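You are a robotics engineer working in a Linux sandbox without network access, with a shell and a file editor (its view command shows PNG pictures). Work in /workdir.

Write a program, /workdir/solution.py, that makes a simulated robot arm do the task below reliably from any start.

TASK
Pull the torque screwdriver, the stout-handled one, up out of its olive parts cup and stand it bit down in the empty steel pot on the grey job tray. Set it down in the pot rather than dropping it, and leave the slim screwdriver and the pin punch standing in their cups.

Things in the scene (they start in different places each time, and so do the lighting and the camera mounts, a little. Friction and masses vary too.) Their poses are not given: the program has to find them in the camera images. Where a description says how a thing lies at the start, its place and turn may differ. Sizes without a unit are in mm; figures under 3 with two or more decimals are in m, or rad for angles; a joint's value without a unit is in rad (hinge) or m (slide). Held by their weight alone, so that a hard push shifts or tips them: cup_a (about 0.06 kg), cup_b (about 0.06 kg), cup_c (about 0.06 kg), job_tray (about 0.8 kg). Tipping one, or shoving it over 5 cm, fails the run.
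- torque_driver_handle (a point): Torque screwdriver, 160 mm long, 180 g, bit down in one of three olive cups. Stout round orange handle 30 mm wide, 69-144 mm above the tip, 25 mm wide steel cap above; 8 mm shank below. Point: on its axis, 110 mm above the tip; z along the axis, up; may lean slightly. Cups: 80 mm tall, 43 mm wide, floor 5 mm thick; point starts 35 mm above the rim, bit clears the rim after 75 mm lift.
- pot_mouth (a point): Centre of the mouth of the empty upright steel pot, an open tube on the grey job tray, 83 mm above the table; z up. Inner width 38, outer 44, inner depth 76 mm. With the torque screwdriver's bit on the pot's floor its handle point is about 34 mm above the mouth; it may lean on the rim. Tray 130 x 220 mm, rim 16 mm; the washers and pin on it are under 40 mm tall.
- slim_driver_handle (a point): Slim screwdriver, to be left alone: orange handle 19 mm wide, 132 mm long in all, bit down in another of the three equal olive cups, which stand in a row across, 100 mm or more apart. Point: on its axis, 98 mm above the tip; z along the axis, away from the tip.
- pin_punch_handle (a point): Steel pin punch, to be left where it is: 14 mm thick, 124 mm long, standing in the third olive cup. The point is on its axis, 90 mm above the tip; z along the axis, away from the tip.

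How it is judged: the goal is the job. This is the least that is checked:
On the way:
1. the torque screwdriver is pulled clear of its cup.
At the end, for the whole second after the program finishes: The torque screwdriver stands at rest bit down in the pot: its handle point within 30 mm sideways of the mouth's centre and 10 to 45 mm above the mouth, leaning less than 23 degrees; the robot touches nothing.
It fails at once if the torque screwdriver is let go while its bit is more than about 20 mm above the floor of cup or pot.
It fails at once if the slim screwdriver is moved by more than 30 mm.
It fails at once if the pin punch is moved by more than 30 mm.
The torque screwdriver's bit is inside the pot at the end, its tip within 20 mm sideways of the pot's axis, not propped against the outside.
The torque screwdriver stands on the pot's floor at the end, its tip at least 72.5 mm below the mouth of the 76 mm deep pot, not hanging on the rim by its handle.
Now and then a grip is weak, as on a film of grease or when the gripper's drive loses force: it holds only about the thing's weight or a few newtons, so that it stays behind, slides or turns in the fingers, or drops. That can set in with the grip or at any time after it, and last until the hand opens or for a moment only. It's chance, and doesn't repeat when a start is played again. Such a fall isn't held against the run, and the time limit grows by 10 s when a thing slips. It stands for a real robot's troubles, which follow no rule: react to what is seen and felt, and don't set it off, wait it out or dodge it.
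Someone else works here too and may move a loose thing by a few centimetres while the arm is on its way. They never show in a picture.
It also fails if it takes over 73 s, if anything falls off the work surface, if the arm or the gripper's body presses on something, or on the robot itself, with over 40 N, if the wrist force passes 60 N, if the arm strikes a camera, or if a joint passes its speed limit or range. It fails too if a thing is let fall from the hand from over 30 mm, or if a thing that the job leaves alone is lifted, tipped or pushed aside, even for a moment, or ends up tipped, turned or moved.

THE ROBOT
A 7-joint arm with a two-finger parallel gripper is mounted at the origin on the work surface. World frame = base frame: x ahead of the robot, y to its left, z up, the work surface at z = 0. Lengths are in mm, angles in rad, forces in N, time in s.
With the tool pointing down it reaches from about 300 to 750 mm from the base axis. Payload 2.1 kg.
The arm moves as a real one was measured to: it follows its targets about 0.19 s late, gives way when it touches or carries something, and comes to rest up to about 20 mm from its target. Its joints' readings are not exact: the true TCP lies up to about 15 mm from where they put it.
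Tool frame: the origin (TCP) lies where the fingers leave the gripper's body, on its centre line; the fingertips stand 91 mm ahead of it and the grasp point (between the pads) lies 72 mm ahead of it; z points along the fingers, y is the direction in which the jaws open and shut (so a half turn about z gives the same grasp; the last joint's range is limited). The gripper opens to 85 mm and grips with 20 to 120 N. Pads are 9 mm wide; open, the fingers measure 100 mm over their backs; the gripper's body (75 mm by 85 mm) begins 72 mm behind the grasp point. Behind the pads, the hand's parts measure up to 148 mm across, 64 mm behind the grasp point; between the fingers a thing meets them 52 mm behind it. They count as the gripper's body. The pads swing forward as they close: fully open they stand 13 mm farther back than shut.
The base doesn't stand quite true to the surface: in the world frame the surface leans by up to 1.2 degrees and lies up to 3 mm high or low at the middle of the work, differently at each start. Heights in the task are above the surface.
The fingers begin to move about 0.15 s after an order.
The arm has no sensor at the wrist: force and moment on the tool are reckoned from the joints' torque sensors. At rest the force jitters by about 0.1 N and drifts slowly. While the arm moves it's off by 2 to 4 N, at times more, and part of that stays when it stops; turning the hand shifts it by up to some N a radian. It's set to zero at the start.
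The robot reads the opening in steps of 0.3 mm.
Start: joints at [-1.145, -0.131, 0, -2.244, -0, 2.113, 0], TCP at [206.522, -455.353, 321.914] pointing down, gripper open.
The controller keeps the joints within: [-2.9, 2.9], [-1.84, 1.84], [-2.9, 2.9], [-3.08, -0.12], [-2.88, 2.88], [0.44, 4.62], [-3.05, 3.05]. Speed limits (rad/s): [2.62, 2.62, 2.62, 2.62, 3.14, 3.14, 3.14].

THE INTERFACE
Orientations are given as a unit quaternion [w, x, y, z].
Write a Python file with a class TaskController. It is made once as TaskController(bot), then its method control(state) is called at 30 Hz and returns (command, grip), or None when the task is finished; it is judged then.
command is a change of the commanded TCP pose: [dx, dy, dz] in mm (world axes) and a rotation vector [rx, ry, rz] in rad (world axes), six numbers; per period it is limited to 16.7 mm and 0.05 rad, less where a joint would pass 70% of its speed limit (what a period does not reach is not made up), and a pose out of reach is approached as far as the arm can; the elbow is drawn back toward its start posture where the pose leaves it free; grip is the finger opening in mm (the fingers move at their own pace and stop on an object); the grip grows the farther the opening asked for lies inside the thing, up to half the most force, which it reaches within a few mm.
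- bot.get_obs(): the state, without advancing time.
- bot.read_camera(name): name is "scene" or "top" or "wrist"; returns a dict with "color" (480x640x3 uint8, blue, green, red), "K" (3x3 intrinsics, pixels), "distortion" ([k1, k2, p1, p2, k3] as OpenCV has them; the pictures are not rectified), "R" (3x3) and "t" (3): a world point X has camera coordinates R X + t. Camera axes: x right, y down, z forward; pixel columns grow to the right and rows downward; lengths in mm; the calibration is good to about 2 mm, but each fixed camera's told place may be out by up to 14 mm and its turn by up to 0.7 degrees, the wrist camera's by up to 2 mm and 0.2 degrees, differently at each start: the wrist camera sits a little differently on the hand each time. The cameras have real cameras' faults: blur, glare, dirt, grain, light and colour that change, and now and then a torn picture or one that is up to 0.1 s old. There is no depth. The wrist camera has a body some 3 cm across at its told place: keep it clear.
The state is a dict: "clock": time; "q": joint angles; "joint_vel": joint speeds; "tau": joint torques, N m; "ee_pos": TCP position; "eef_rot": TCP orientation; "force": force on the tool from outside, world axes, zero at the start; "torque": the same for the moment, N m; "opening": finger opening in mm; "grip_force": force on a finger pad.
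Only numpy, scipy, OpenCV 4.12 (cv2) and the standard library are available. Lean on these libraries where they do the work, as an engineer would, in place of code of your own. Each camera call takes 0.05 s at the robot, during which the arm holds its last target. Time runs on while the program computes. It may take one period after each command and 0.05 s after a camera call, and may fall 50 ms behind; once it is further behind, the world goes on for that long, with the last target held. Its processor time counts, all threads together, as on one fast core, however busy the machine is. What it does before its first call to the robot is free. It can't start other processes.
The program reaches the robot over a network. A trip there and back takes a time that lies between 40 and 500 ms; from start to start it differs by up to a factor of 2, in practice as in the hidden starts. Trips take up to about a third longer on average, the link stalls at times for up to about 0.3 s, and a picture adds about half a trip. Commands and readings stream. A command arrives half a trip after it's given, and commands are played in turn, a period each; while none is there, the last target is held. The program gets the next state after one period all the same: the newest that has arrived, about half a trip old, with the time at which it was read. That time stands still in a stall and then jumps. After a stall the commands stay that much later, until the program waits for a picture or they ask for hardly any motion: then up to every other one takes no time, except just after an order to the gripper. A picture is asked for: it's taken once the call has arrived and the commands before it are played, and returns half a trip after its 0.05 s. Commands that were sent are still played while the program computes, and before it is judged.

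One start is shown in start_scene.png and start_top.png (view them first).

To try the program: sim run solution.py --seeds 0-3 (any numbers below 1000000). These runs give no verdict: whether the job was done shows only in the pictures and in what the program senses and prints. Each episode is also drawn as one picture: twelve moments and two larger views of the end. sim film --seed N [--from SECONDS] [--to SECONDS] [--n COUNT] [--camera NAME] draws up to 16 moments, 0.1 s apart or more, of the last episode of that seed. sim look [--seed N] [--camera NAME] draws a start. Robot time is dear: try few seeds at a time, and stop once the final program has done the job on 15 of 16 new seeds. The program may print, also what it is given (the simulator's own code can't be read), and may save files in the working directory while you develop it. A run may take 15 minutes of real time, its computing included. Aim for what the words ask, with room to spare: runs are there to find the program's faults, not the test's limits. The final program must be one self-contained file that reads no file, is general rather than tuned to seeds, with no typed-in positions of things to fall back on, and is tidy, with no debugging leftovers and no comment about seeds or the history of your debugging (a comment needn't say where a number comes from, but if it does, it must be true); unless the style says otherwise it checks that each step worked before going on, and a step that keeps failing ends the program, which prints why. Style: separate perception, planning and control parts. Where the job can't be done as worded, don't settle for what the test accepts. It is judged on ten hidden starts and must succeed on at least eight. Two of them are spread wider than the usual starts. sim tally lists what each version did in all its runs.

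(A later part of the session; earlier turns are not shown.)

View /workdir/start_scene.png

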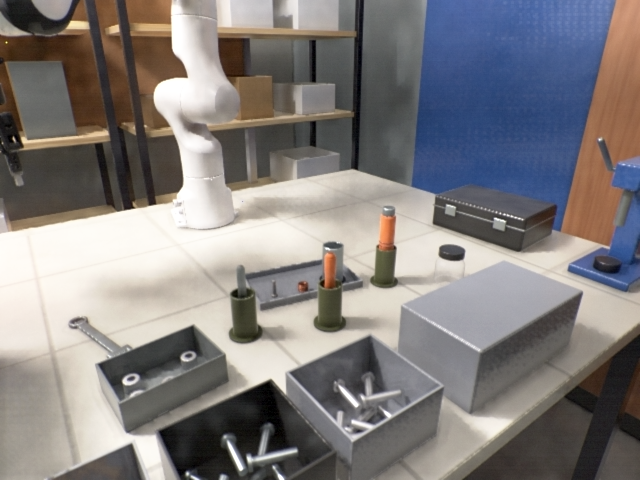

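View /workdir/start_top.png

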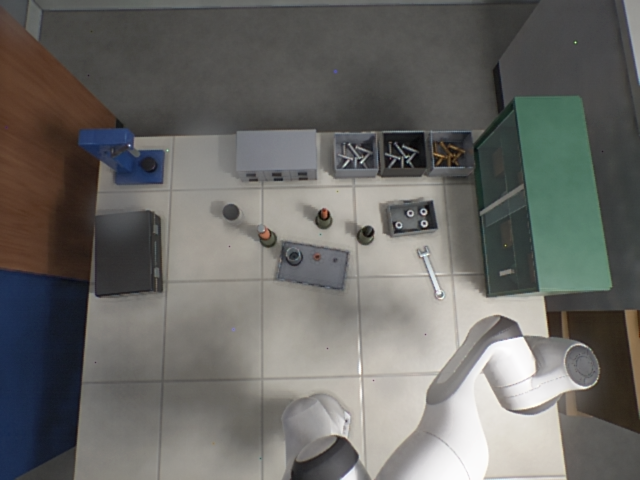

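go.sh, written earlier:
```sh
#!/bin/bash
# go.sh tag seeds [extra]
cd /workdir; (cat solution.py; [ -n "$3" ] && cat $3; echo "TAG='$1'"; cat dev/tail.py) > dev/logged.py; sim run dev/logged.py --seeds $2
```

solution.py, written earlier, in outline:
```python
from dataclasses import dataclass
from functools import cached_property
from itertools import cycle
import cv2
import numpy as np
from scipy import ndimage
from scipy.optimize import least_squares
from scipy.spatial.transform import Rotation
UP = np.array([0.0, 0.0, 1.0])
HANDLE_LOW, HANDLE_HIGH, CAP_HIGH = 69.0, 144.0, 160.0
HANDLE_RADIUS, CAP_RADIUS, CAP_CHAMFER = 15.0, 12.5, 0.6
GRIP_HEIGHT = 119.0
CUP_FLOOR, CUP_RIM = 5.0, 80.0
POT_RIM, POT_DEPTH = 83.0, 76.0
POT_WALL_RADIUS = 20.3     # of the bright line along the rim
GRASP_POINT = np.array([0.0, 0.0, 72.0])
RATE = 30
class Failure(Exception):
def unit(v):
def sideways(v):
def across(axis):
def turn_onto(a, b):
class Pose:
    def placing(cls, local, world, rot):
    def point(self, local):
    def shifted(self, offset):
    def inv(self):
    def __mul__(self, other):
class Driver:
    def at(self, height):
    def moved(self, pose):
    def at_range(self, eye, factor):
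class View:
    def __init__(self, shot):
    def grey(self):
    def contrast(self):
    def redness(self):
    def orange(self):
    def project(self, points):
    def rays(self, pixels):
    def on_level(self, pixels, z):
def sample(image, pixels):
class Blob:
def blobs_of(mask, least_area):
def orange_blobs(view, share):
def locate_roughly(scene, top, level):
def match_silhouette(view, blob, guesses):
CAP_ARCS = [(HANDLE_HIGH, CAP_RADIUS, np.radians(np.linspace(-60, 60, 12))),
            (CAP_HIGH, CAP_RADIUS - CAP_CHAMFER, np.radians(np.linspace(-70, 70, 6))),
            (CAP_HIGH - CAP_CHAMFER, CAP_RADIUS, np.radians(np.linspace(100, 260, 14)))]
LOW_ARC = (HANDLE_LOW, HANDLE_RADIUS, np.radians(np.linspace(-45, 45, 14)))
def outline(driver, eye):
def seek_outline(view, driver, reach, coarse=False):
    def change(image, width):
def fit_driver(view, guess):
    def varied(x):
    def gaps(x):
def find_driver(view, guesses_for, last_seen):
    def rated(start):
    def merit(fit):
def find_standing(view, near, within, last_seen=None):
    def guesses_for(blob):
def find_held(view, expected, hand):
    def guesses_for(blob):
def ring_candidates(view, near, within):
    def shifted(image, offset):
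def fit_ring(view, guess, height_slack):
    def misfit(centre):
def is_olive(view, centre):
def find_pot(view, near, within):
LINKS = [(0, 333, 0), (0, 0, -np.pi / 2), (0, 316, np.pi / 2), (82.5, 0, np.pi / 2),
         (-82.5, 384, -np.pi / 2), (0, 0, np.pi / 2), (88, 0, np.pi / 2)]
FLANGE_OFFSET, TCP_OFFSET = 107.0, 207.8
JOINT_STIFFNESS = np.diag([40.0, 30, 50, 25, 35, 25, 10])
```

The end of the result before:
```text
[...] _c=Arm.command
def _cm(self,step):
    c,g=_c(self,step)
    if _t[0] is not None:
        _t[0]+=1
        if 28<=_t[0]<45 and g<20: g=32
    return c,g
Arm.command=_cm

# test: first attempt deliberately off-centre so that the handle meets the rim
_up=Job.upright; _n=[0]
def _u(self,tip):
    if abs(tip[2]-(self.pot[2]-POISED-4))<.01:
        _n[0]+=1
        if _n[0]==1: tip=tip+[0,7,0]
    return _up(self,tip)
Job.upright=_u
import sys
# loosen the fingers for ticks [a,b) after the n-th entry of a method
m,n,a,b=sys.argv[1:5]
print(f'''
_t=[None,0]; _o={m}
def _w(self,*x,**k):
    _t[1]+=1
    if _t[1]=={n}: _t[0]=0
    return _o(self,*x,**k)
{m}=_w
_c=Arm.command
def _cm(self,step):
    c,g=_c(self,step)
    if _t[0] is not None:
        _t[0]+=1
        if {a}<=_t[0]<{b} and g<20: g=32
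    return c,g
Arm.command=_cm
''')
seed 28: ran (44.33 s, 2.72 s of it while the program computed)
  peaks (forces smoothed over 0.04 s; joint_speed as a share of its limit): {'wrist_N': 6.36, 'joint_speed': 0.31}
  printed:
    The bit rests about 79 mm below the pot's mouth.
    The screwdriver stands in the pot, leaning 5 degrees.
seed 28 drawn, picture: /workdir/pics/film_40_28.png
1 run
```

```bash
cd /workdir && cat > dev/mv.py <<'E'

# test: beliefs are made stale, as if the cup and then the pot had been moved
_sv=Job.survey
def _s(self):
    d=yield from _sv(self)
    return Driver(d.grip+[-25,30,0],d.axis)
Job.survey=_s
_ca=Job.carry
def _c2(self):
    self.pot=self.pot+[30,-30,0]
    return _ca(self)
Job.carry=_c2
E
dev/go.sh mv 31-32 dev/mv.py
```

View /workdir/pics/film_40_28.png

```text
seed 31: ran (35.59 s, 2.67 s of it while the program computed)
  peaks (forces smoothed over 0.04 s; joint_speed as a share of its limit): {'wrist_N': 5.77, 'joint_speed': 0.28}
  printed:
    The bit rests about 78 mm below the pot's mouth.
    The screwdriver stands in the pot, leaning 3 degrees.
    saved data/mv_25932.pkl
seed 32: ran (38.56 s, 2.69 s of it while the program computed)
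  peaks (forces smoothed over 0.04 s; joint_speed as a share of its limit): {'wrist_N': 7.24, 'joint_speed': 0.46}
  printed:
    The bit rests about 78 mm below the pot's mouth.
    The screwdriver stands in the pot, leaning 3 degrees.
    saved data/mv_28090.pkl
seed 31 drawn, picture: /workdir/pics/film_42_31.png
seed 32 drawn, picture: /workdir/pics/film_42_32.png
2 run
```

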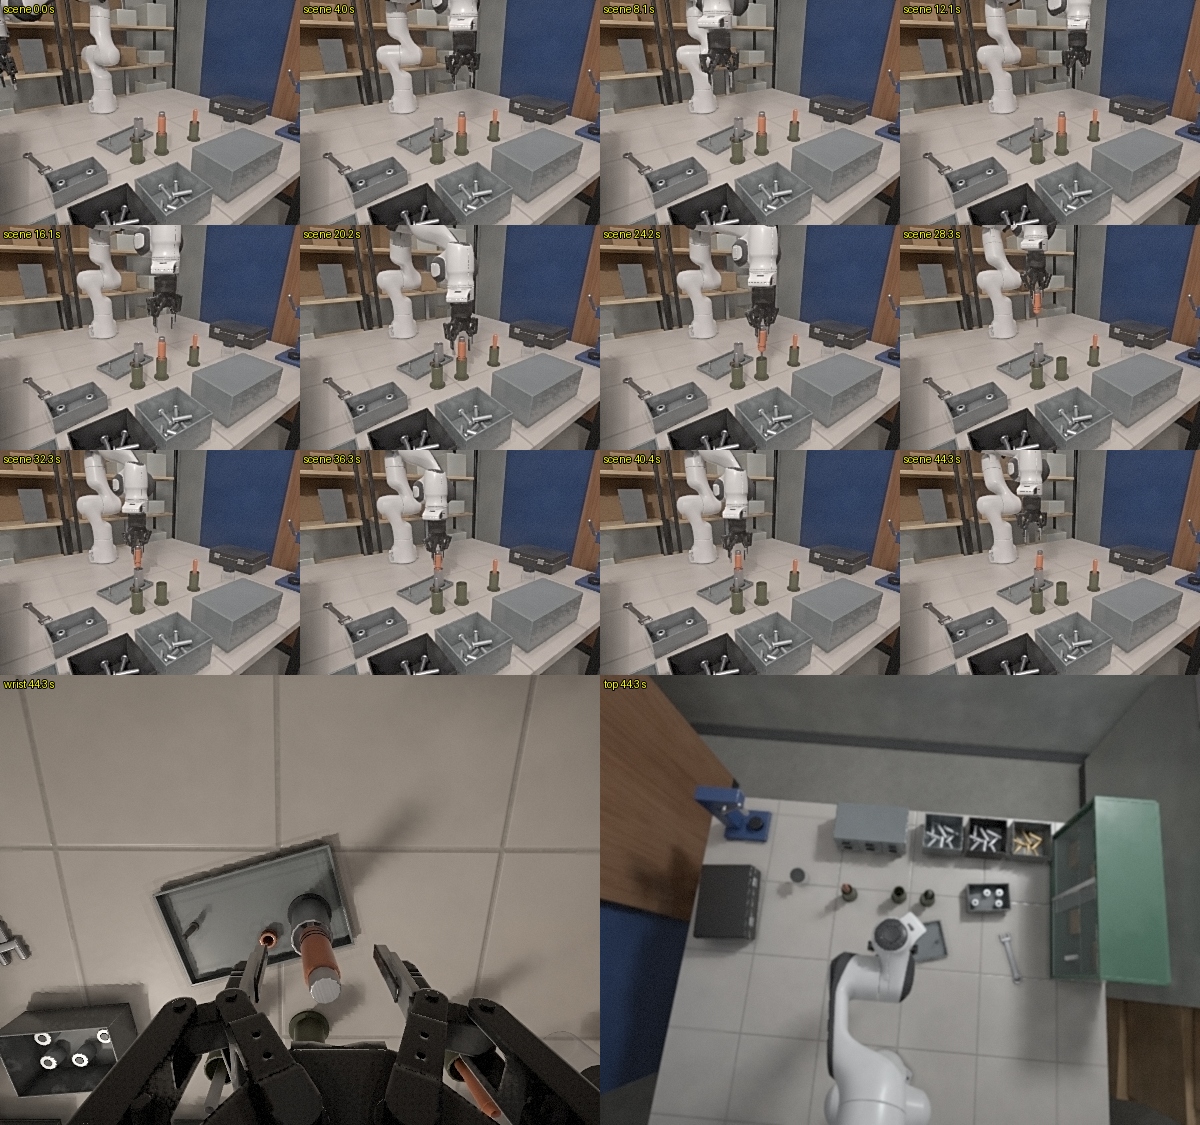

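```bash
cd /workdir && md5sum solution.py && sim run solution.py --seeds 100-107 | grep -v printed
```

```text
7be06dfe8cfaaaf1224c87b247a3345f  solution.py
seed 100: ran (32.94 s, 2.12 s of it while the program computed)
  peaks (forces smoothed over 0.04 s; joint_speed as a share of its limit): {'wrist_N': 7.32, 'joint_speed': 0.29}
    The bit rests about 74 mm below the pot's mouth.
    The screwdriver stands in the pot, leaning 7 degrees.
seed 101: ran (37.56 s, 2.33 s of it while the program computed)
  peaks (forces smoothed over 0.04 s; joint_speed as a share of its limit): {'wrist_N': 7.01, 'joint_speed': 0.32}
    The bit rests about 77 mm below the pot's mouth.
    The screwdriver stands in the pot, leaning 1 degrees.
seed 102: ran (35.07 s, 2.08 s of it while the program computed)
  peaks (forces smoothed over 0.04 s; joint_speed as a share of its limit): {'wrist_N': 7.91, 'joint_speed': 0.27}
    The bit rests about 76 mm below the pot's mouth.
    The screwdriver stands in the pot, leaning 3 degrees.
seed 103: ran (35.35 s, 2.33 s of it while the program computed)
  peaks (forces smoothed over 0.04 s; joint_speed as a share of its limit): {'wrist_N': 7.2, 'joint_speed': 0.26}
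    The bit rests about 73 mm below the pot's mouth.
    The screwdriver stands in the pot, leaning 6 degrees.
seed 104: ran (31.75 s, 2.08 s of it while the program computed)
  peaks (forces smoothed over 0.04 s; joint_speed as a share of its limit): {'wrist_N': 7.3, 'joint_speed': 0.3}
    The bit rests about 75 mm below the pot's mouth.
    The screwdriver stands in the pot, leaning 0 degrees.
seed 105: ran (31.43 s, 2.13 s of it while the program computed)
  peaks (forces smoothed over 0.04 s; joint_speed as a share of its limit): {'wrist_N': 7.76, 'joint_speed': 0.24}
    The bit rests about 75 mm below the pot's mouth.
    The screwdriver stands in the pot, leaning 1 degrees.
seed 106: ran (38.06 s, 2.27 s of it while the program computed)
  peaks (forces smoothed over 0.04 s; joint_speed as a share of its limit): {'wrist_N': 6.81, 'joint_speed': 0.36}
    The bit rests about 79 mm below the pot's mouth.
    The screwdriver stands in the pot, leaning 3 degrees.
seed 107: ran (41.92 s, 2.27 s of it while the program computed)
  peaks (forces smoothed over 0.04 s; joint_speed as a share of its limit): {'wrist_N': 7.39, 'joint_speed': 0.28}
    The bit rests about 75 mm below the pot's mouth.
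    The screwdriver stands in the pot, leaning 6 degrees.
seed 100 drawn, picture: /workdir/pics/film_50_100.png
seed 101 drawn, picture: /workdir/pics/film_50_101.png
seed 102 drawn, picture: /workdir/pics/film_50_102.png
seed 103 drawn, picture: /workdir/pics/film_50_103.png
seed 104 drawn, picture: /workdir/pics/film_50_104.png
seed 105 drawn, picture: /workdir/pics/film_50_105.png
seed 106 drawn, picture: /workdir/pics/film_50_106.png
seed 107 drawn, picture: /workdir/pics/film_50_107.png
8 run
```

```bash
cd /workdir && sim run solution.py --seeds 108-115 | grep -v printed
```

```text
seed 108: ran (32.78 s, 2.24 s of it while the program computed)
  peaks (forces smoothed over 0.04 s; joint_speed as a share of its limit): {'wrist_N': 7.63, 'joint_speed': 0.39}
    The bit rests about 77 mm below the pot's mouth.
    The screwdriver stands in the pot, leaning 5 degrees.
seed 109: ran (49.05 s, 2.77 s of it while the program computed)
  peaks (forces smoothed over 0.04 s; joint_speed as a share of its limit): {'wrist_N': 7.82, 'joint_speed': 0.44}
    The bit rests about 76 mm below the pot's mouth.
    The screwdriver stands in the pot, leaning 6 degrees.
seed 110: ran (32.5 s, 2.33 s of it while the program computed)
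  peaks (forces smoothed over 0.04 s; joint_speed as a share of its limit): {'wrist_N': 5.75, 'joint_speed': 0.34}
    The bit rests about 78 mm below the pot's mouth.
    The screwdriver stands in the pot, leaning 3 degrees.
seed 111: ran (34.23 s, 2.19 s of it while the program computed)
  peaks (forces smoothed over 0.04 s; joint_speed as a share of its limit): {'wrist_N': 7.37, 'joint_speed': 0.3}
    The bit rests about 76 mm below the pot's mouth.
    The screwdriver stands in the pot, leaning 6 degrees.
seed 112: ran (38.25 s, 2.32 s of it while the program computed)
  peaks (forces smoothed over 0.04 s; joint_speed as a share of its limit): {'wrist_N': 5.6, 'joint_speed': 0.22}
    The bit rests about 79 mm below the pot's mouth.
    The screwdriver stands in the pot, leaning 5 degrees.
seed 113: ran (48.11 s, 3.42 s of it while the program computed)
  peaks (forces smoothed over 0.04 s; joint_speed as a share of its limit): {'wrist_N': 3.21, 'joint_speed': 0.36}
    Stopped: the screwdriver would not go down to the pot's floor
seed 114: ran (35.18 s, 2.32 s of it while the program computed)
  peaks (forces smoothed over 0.04 s; joint_speed as a share of its limit): {'wrist_N': 7.45, 'joint_speed': 0.23}
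    The bit rests about 77 mm below the pot's mouth.
    The screwdriver stands in the pot, leaning 3 degrees.
seed 115: ran (34.52 s, 2.36 s of it while the program computed)
  peaks (forces smoothed over 0.04 s; joint_speed as a share of its limit): {'wrist_N': 7.14, 'joint_speed': 0.32}
    The bit rests about 76 mm below the pot's mouth.
    The screwdriver stands in the pot, leaning 6 degrees.
seed 108 drawn, picture: /workdir/pics/film_58_108.png
seed 109 drawn, picture: /workdir/pics/film_58_109.png
seed 110 drawn, picture: /workdir/pics/film_58_110.png
seed 111 drawn, picture: /workdir/pics/film_58_111.png
seed 112 drawn, picture: /workdir/pics/film_58_112.png
seed 113 drawn, picture: /workdir/pics/film_58_113.png
seed 114 drawn, picture: /workdir/pics/film_58_114.png
seed 115 drawn, picture: /workdir/pics/film_58_115.png
8 run
```

View /workdir/pics/film_58_113.png

```bash
cd /workdir && python3 - <<'E'
import cv2,numpy as np,glob
ims=[]
for s in range(100,116):
    f=sorted(glob.glob(f'pics/film_*_{s}.png'))[-1]
    im=cv2.imread(f)
    a=cv2.resize(im[675:1125,0:600],(400,300)); b=cv2.resize(im[450:675,900:1200],(400,300))
    t=np.hstack([b,a]); cv2.putText(t,str(s),(5,290),0,1,(0,255,255),2); ims.append(t)
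for k in range(2):
    g=ims[8*k:8*k+8]
    cv2.imwrite(f'pics/ends{k}.png',np.vstack([np.hstack(g[i:i+2]) for i in range(0,8,2)]))
E
```

View /workdir/pics/ends0.png

View /workdir/pics/ends1.png

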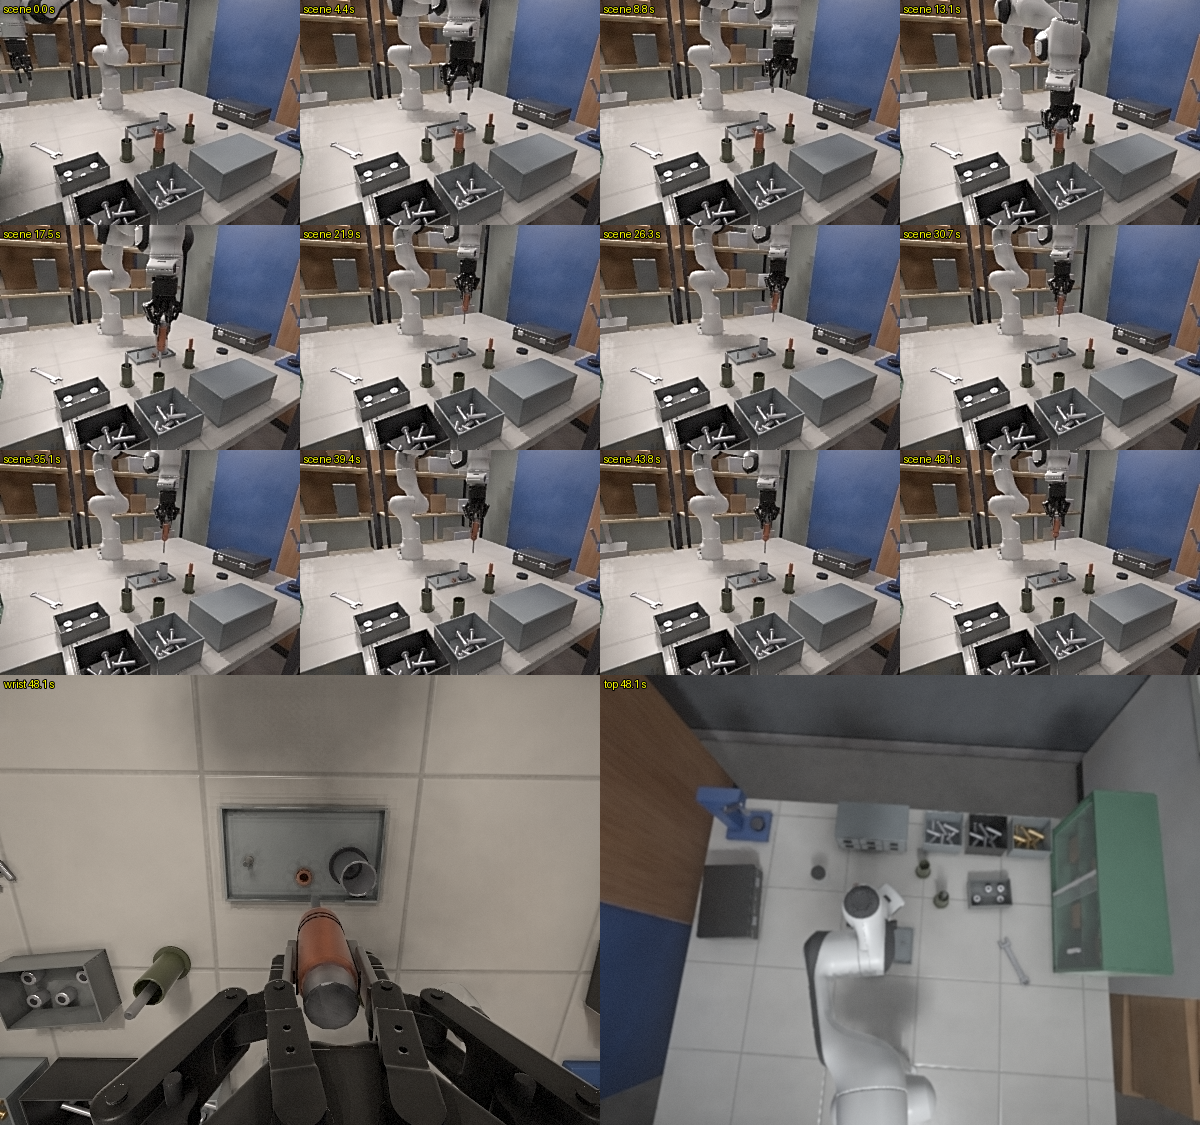

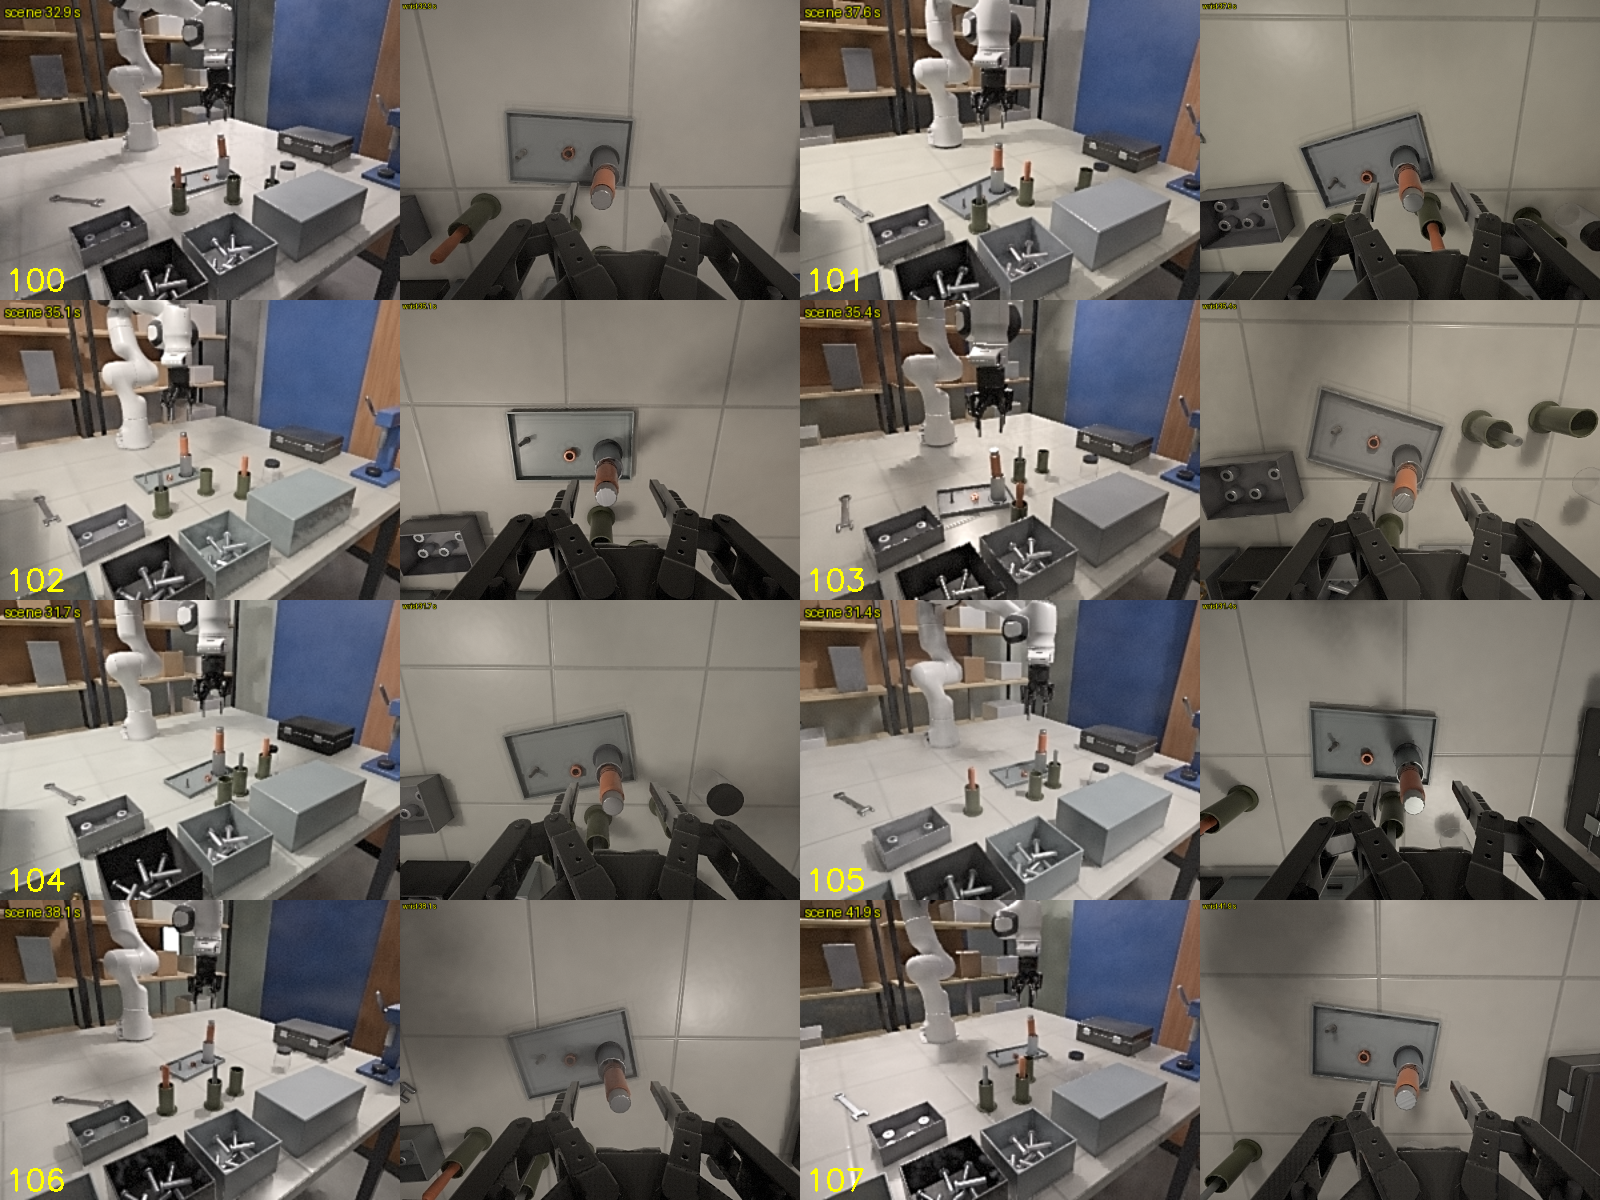

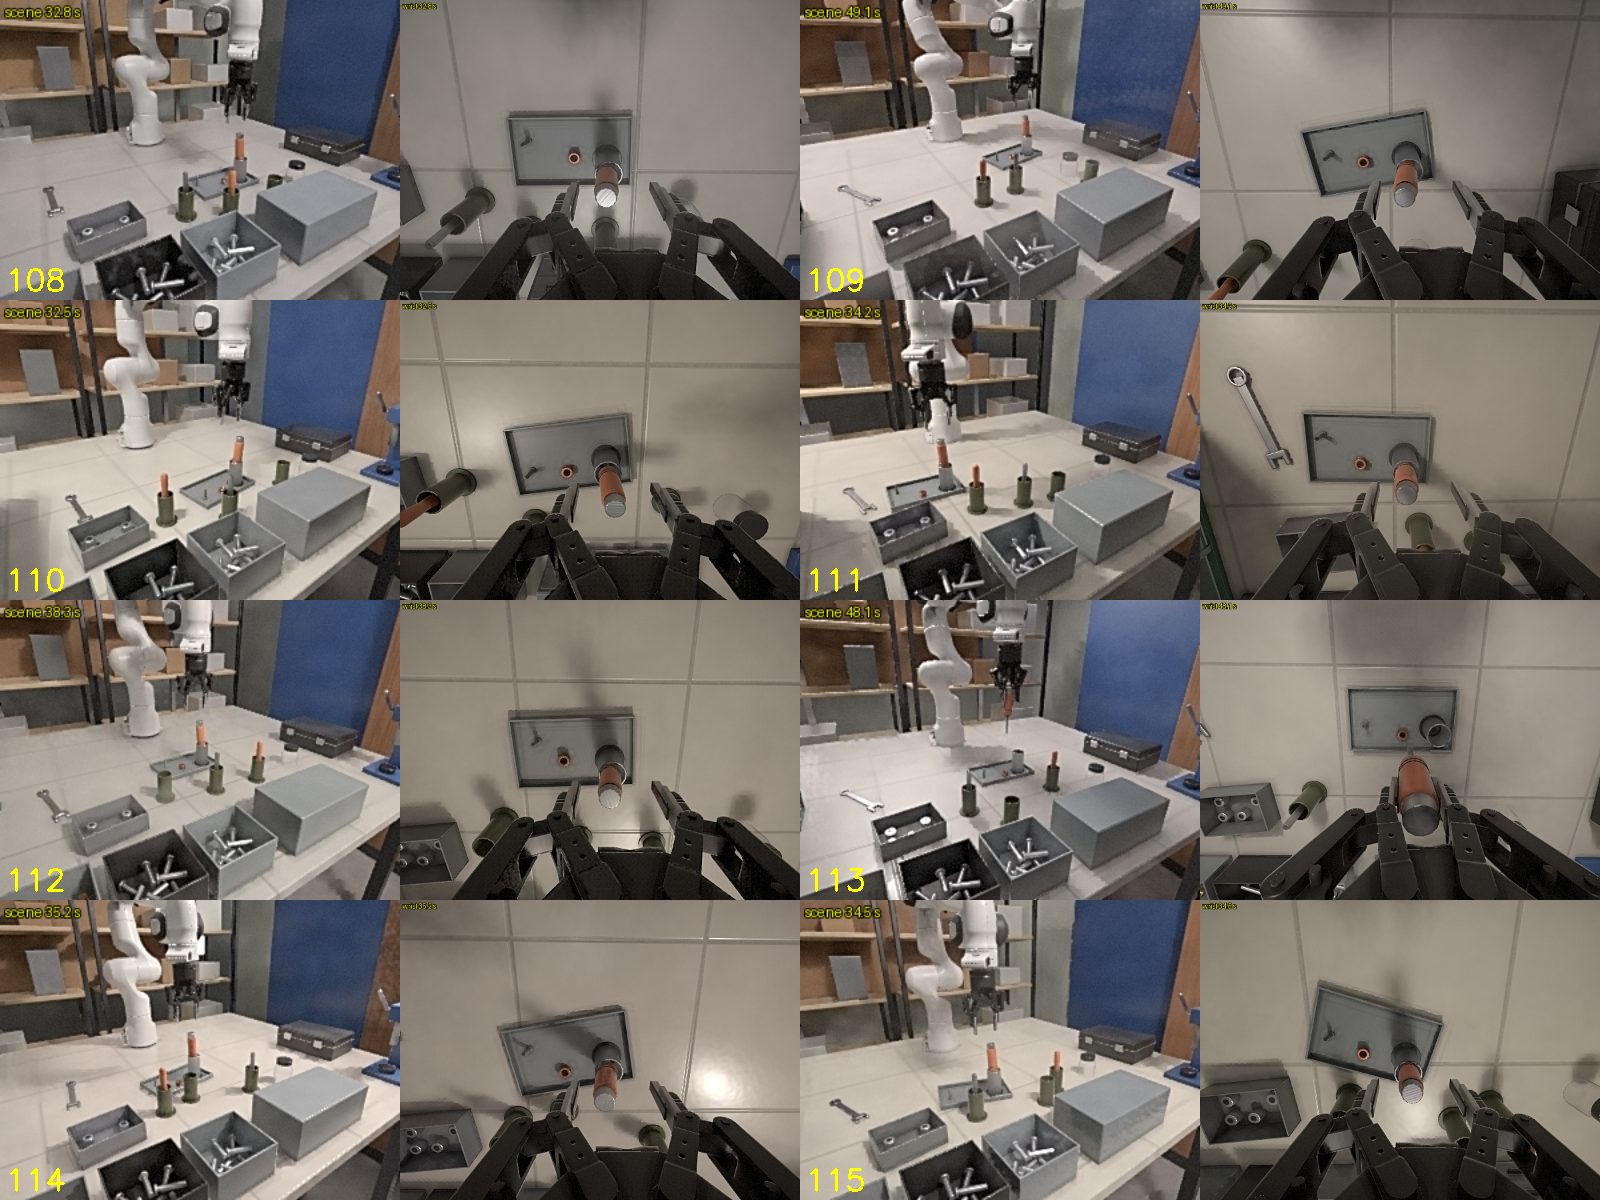

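```bash
cd /workdir && sim film --seed 113 --from 4 --to 32 --n 12 --camera wrist; sim tally; md5sum solution.py
```

```text
picture: /workdir/pics/part_0_113.png
versions 1-4: 7 runs
version 5, dev/logged.py: 3 runs, on seeds 1-3; peak wrist force 11 N, highest fall 0 mm, largest shift of a thing to be left alone 2 mm
version 6, dev/logged.py: 6 runs, on seeds 5-10; peak wrist force 10 N, highest fall 0 mm, largest shift of a thing to be left alone 2 mm
version 7, dev/logged.py: 8 runs, on seeds 11-18; peak wrist force 11 N, highest fall 0 mm, largest shift of a thing to be left alone 3 mm
version 8, dev/logged.py: 1 runs, on seeds 17; peak wrist force 11 N, highest fall 0 mm, largest shift of a thing to be left alone 2 mm
version 9, dev/logged.py: 2 runs, on seeds 14-15; peak wrist force 7 N, highest fall 0 mm, largest shift of a thing to be left alone 1 mm
version 10, dev/logged.py: 1 runs, on seeds 19; peak wrist force 9 N, highest fall 0 mm, largest shift of a thing to be left alone 0 mm
version 11, dev/logged.py: 1 runs, on seeds 20; peak wrist force 6 N, highest fall 0 mm, largest shift of a thing to be left alone 0 mm
version 12, dev/logged.py: 1 runs, on seeds 21; peak wrist force 4 N, highest fall 50 mm, largest shift of a thing to be left alone 0 mm
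version 13, dev/logged.py: 1 runs, on seeds 22; peak wrist force 4 N, highest fall 111 mm, largest shift of a thing to be left alone 2 mm
version 14, dev/logged.py: 8 runs, on seeds 23-30; peak wrist force 9 N, highest fall 0 mm, largest shift of a thing to be left alone 1 mm
version 15, solution.py as it stands: 17 runs, on seeds 28,100-115; peak wrist force 8 N, highest fall 0 mm, largest shift of a thing to be left alone 2 mm
version 16, dev/logged.py: 2 runs, on seeds 31-32; peak wrist force 7 N, highest fall 0 mm, largest shift of a thing to be left alone 0 mm
7be06dfe8cfaaaf1224c87b247a3345f  solution.py
```

View /workdir/pics/part_0_113.png

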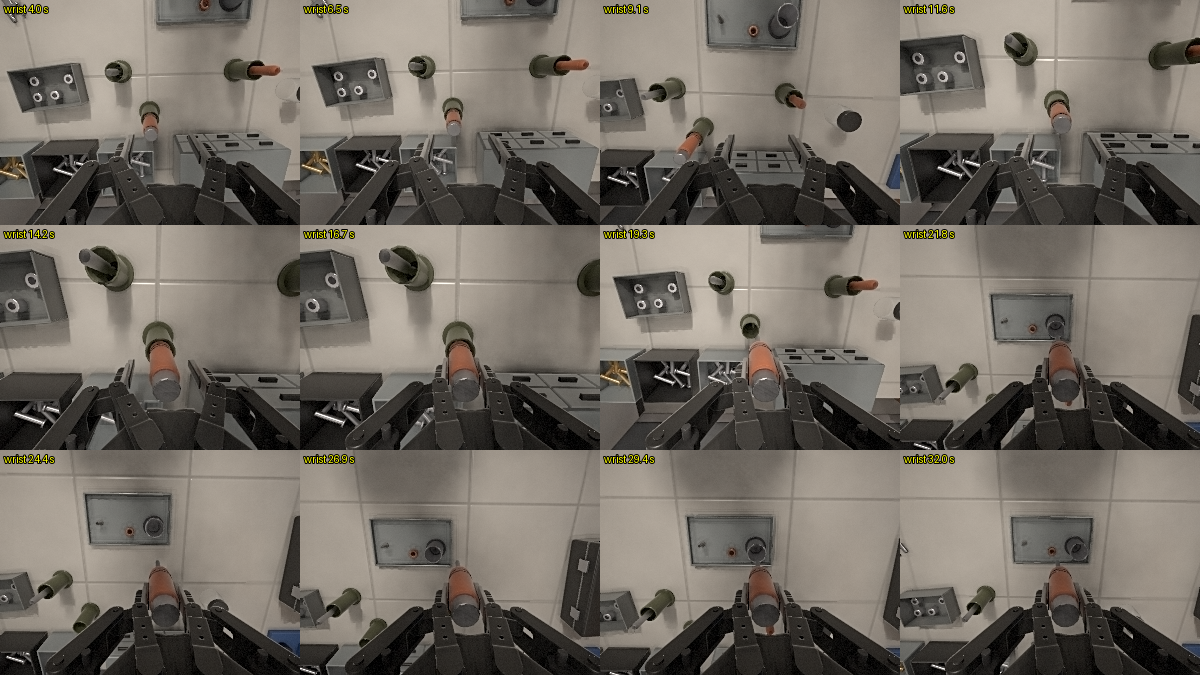

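```bash
cd /workdir && python3 - <<'E'
import pickle,cv2,numpy as np
from solution import *
log,pics=pickle.load(open('data/mv_25932.pkl','rb'))
w=[p for p in pics if p['name']=='wrist']
for p in w: print(round(p['st']['clock'],1), np.round(-p['R'].T@p['t']), round(p['st']['opening']))
held=[p for p in w if p['st']['opening']<35]
ref=held[2]
im=cv2.resize(cv2.imread('pics/film_58_113.png')[675:1125,0:600],(640,480))
v=View(dict(ref,color=im))
print('eye',v.eye)
c=np.array([[221,806],[388,806],[383,902],[227,899]],float); c[:,1]-=675; c*=640/600
c=cv2.undistortPoints(c[:,None],ref['K'],ref['distortion'],P=ref['K'])[:,0]
obj=np.array([[0,0,0],[220,0,0],[220,130,0],[0,130,0]],float)
ok,r,t=cv2.solvePnP(obj,c,ref['K'],None); R=cv2.Rodrigues(r)[0]; print('camera above tray rim',(-R.T@t).ravel())
for z in (35,45,55,65,75,83,95):
    near=v.on_level(np.array([358*640/600,(877-675)*640/600]),z)
    print(z,[ (np.round(f[0]),round(f[1],2),is_olive(v,f[0])) for f in [fit_ring(v,g,8.) for g in ring_candidates(v,near,70)]][:2])
E
```

```text
5.4 [562.   3. 417.] 64
7.9 [557.  33. 358.] 64
10.3 [576.   1. 371.] 64
13.1 [580.   2. 281.] 64
14.8 [580.   3. 281.] 28
16.6 [578.   3. 389.] 28
19.6 [487.  10. 437.] 28
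21.9 [457.  43. 417.] 28
25.5 [454.  39. 308.] 28
30.1 [454.  43. 281.] 28
33.9 [410.  43. 370.] 64
eye [486.93250911   9.77271051 436.91291935]
camera above tray rim [ 125.97384991  -13.39063013 -396.18473428]
35 [(array([560.,  82.,  85.]), np.float64(0.68), np.False_)]
45 [(array([560.,  82.,  87.]), np.float64(0.67), np.False_), (array([588.,   6.,  72.]), np.float64(0.21), np.False_)]
55 [(array([558.,  81.,  97.]), np.float64(0.69), np.False_), (array([591.,   7.,  61.]), np.float64(0.18), np.False_)]
65 [(array([558.,  81.,  97.]), np.float64(0.72), np.False_), (array([590.,   6.,  66.]), np.float64(0.19), np.False_)]
75 [(array([558.,  81.,  97.]), np.float64(0.72), np.False_), (array([587.,   6.,  77.]), np.float64(0.22), np.False_)]
83 [(array([558.,  81.,  97.]), np.float64(0.72), np.False_)]
95 [(array([558.,  81.,  97.]), np.float64(0.72), np.False_)]
```

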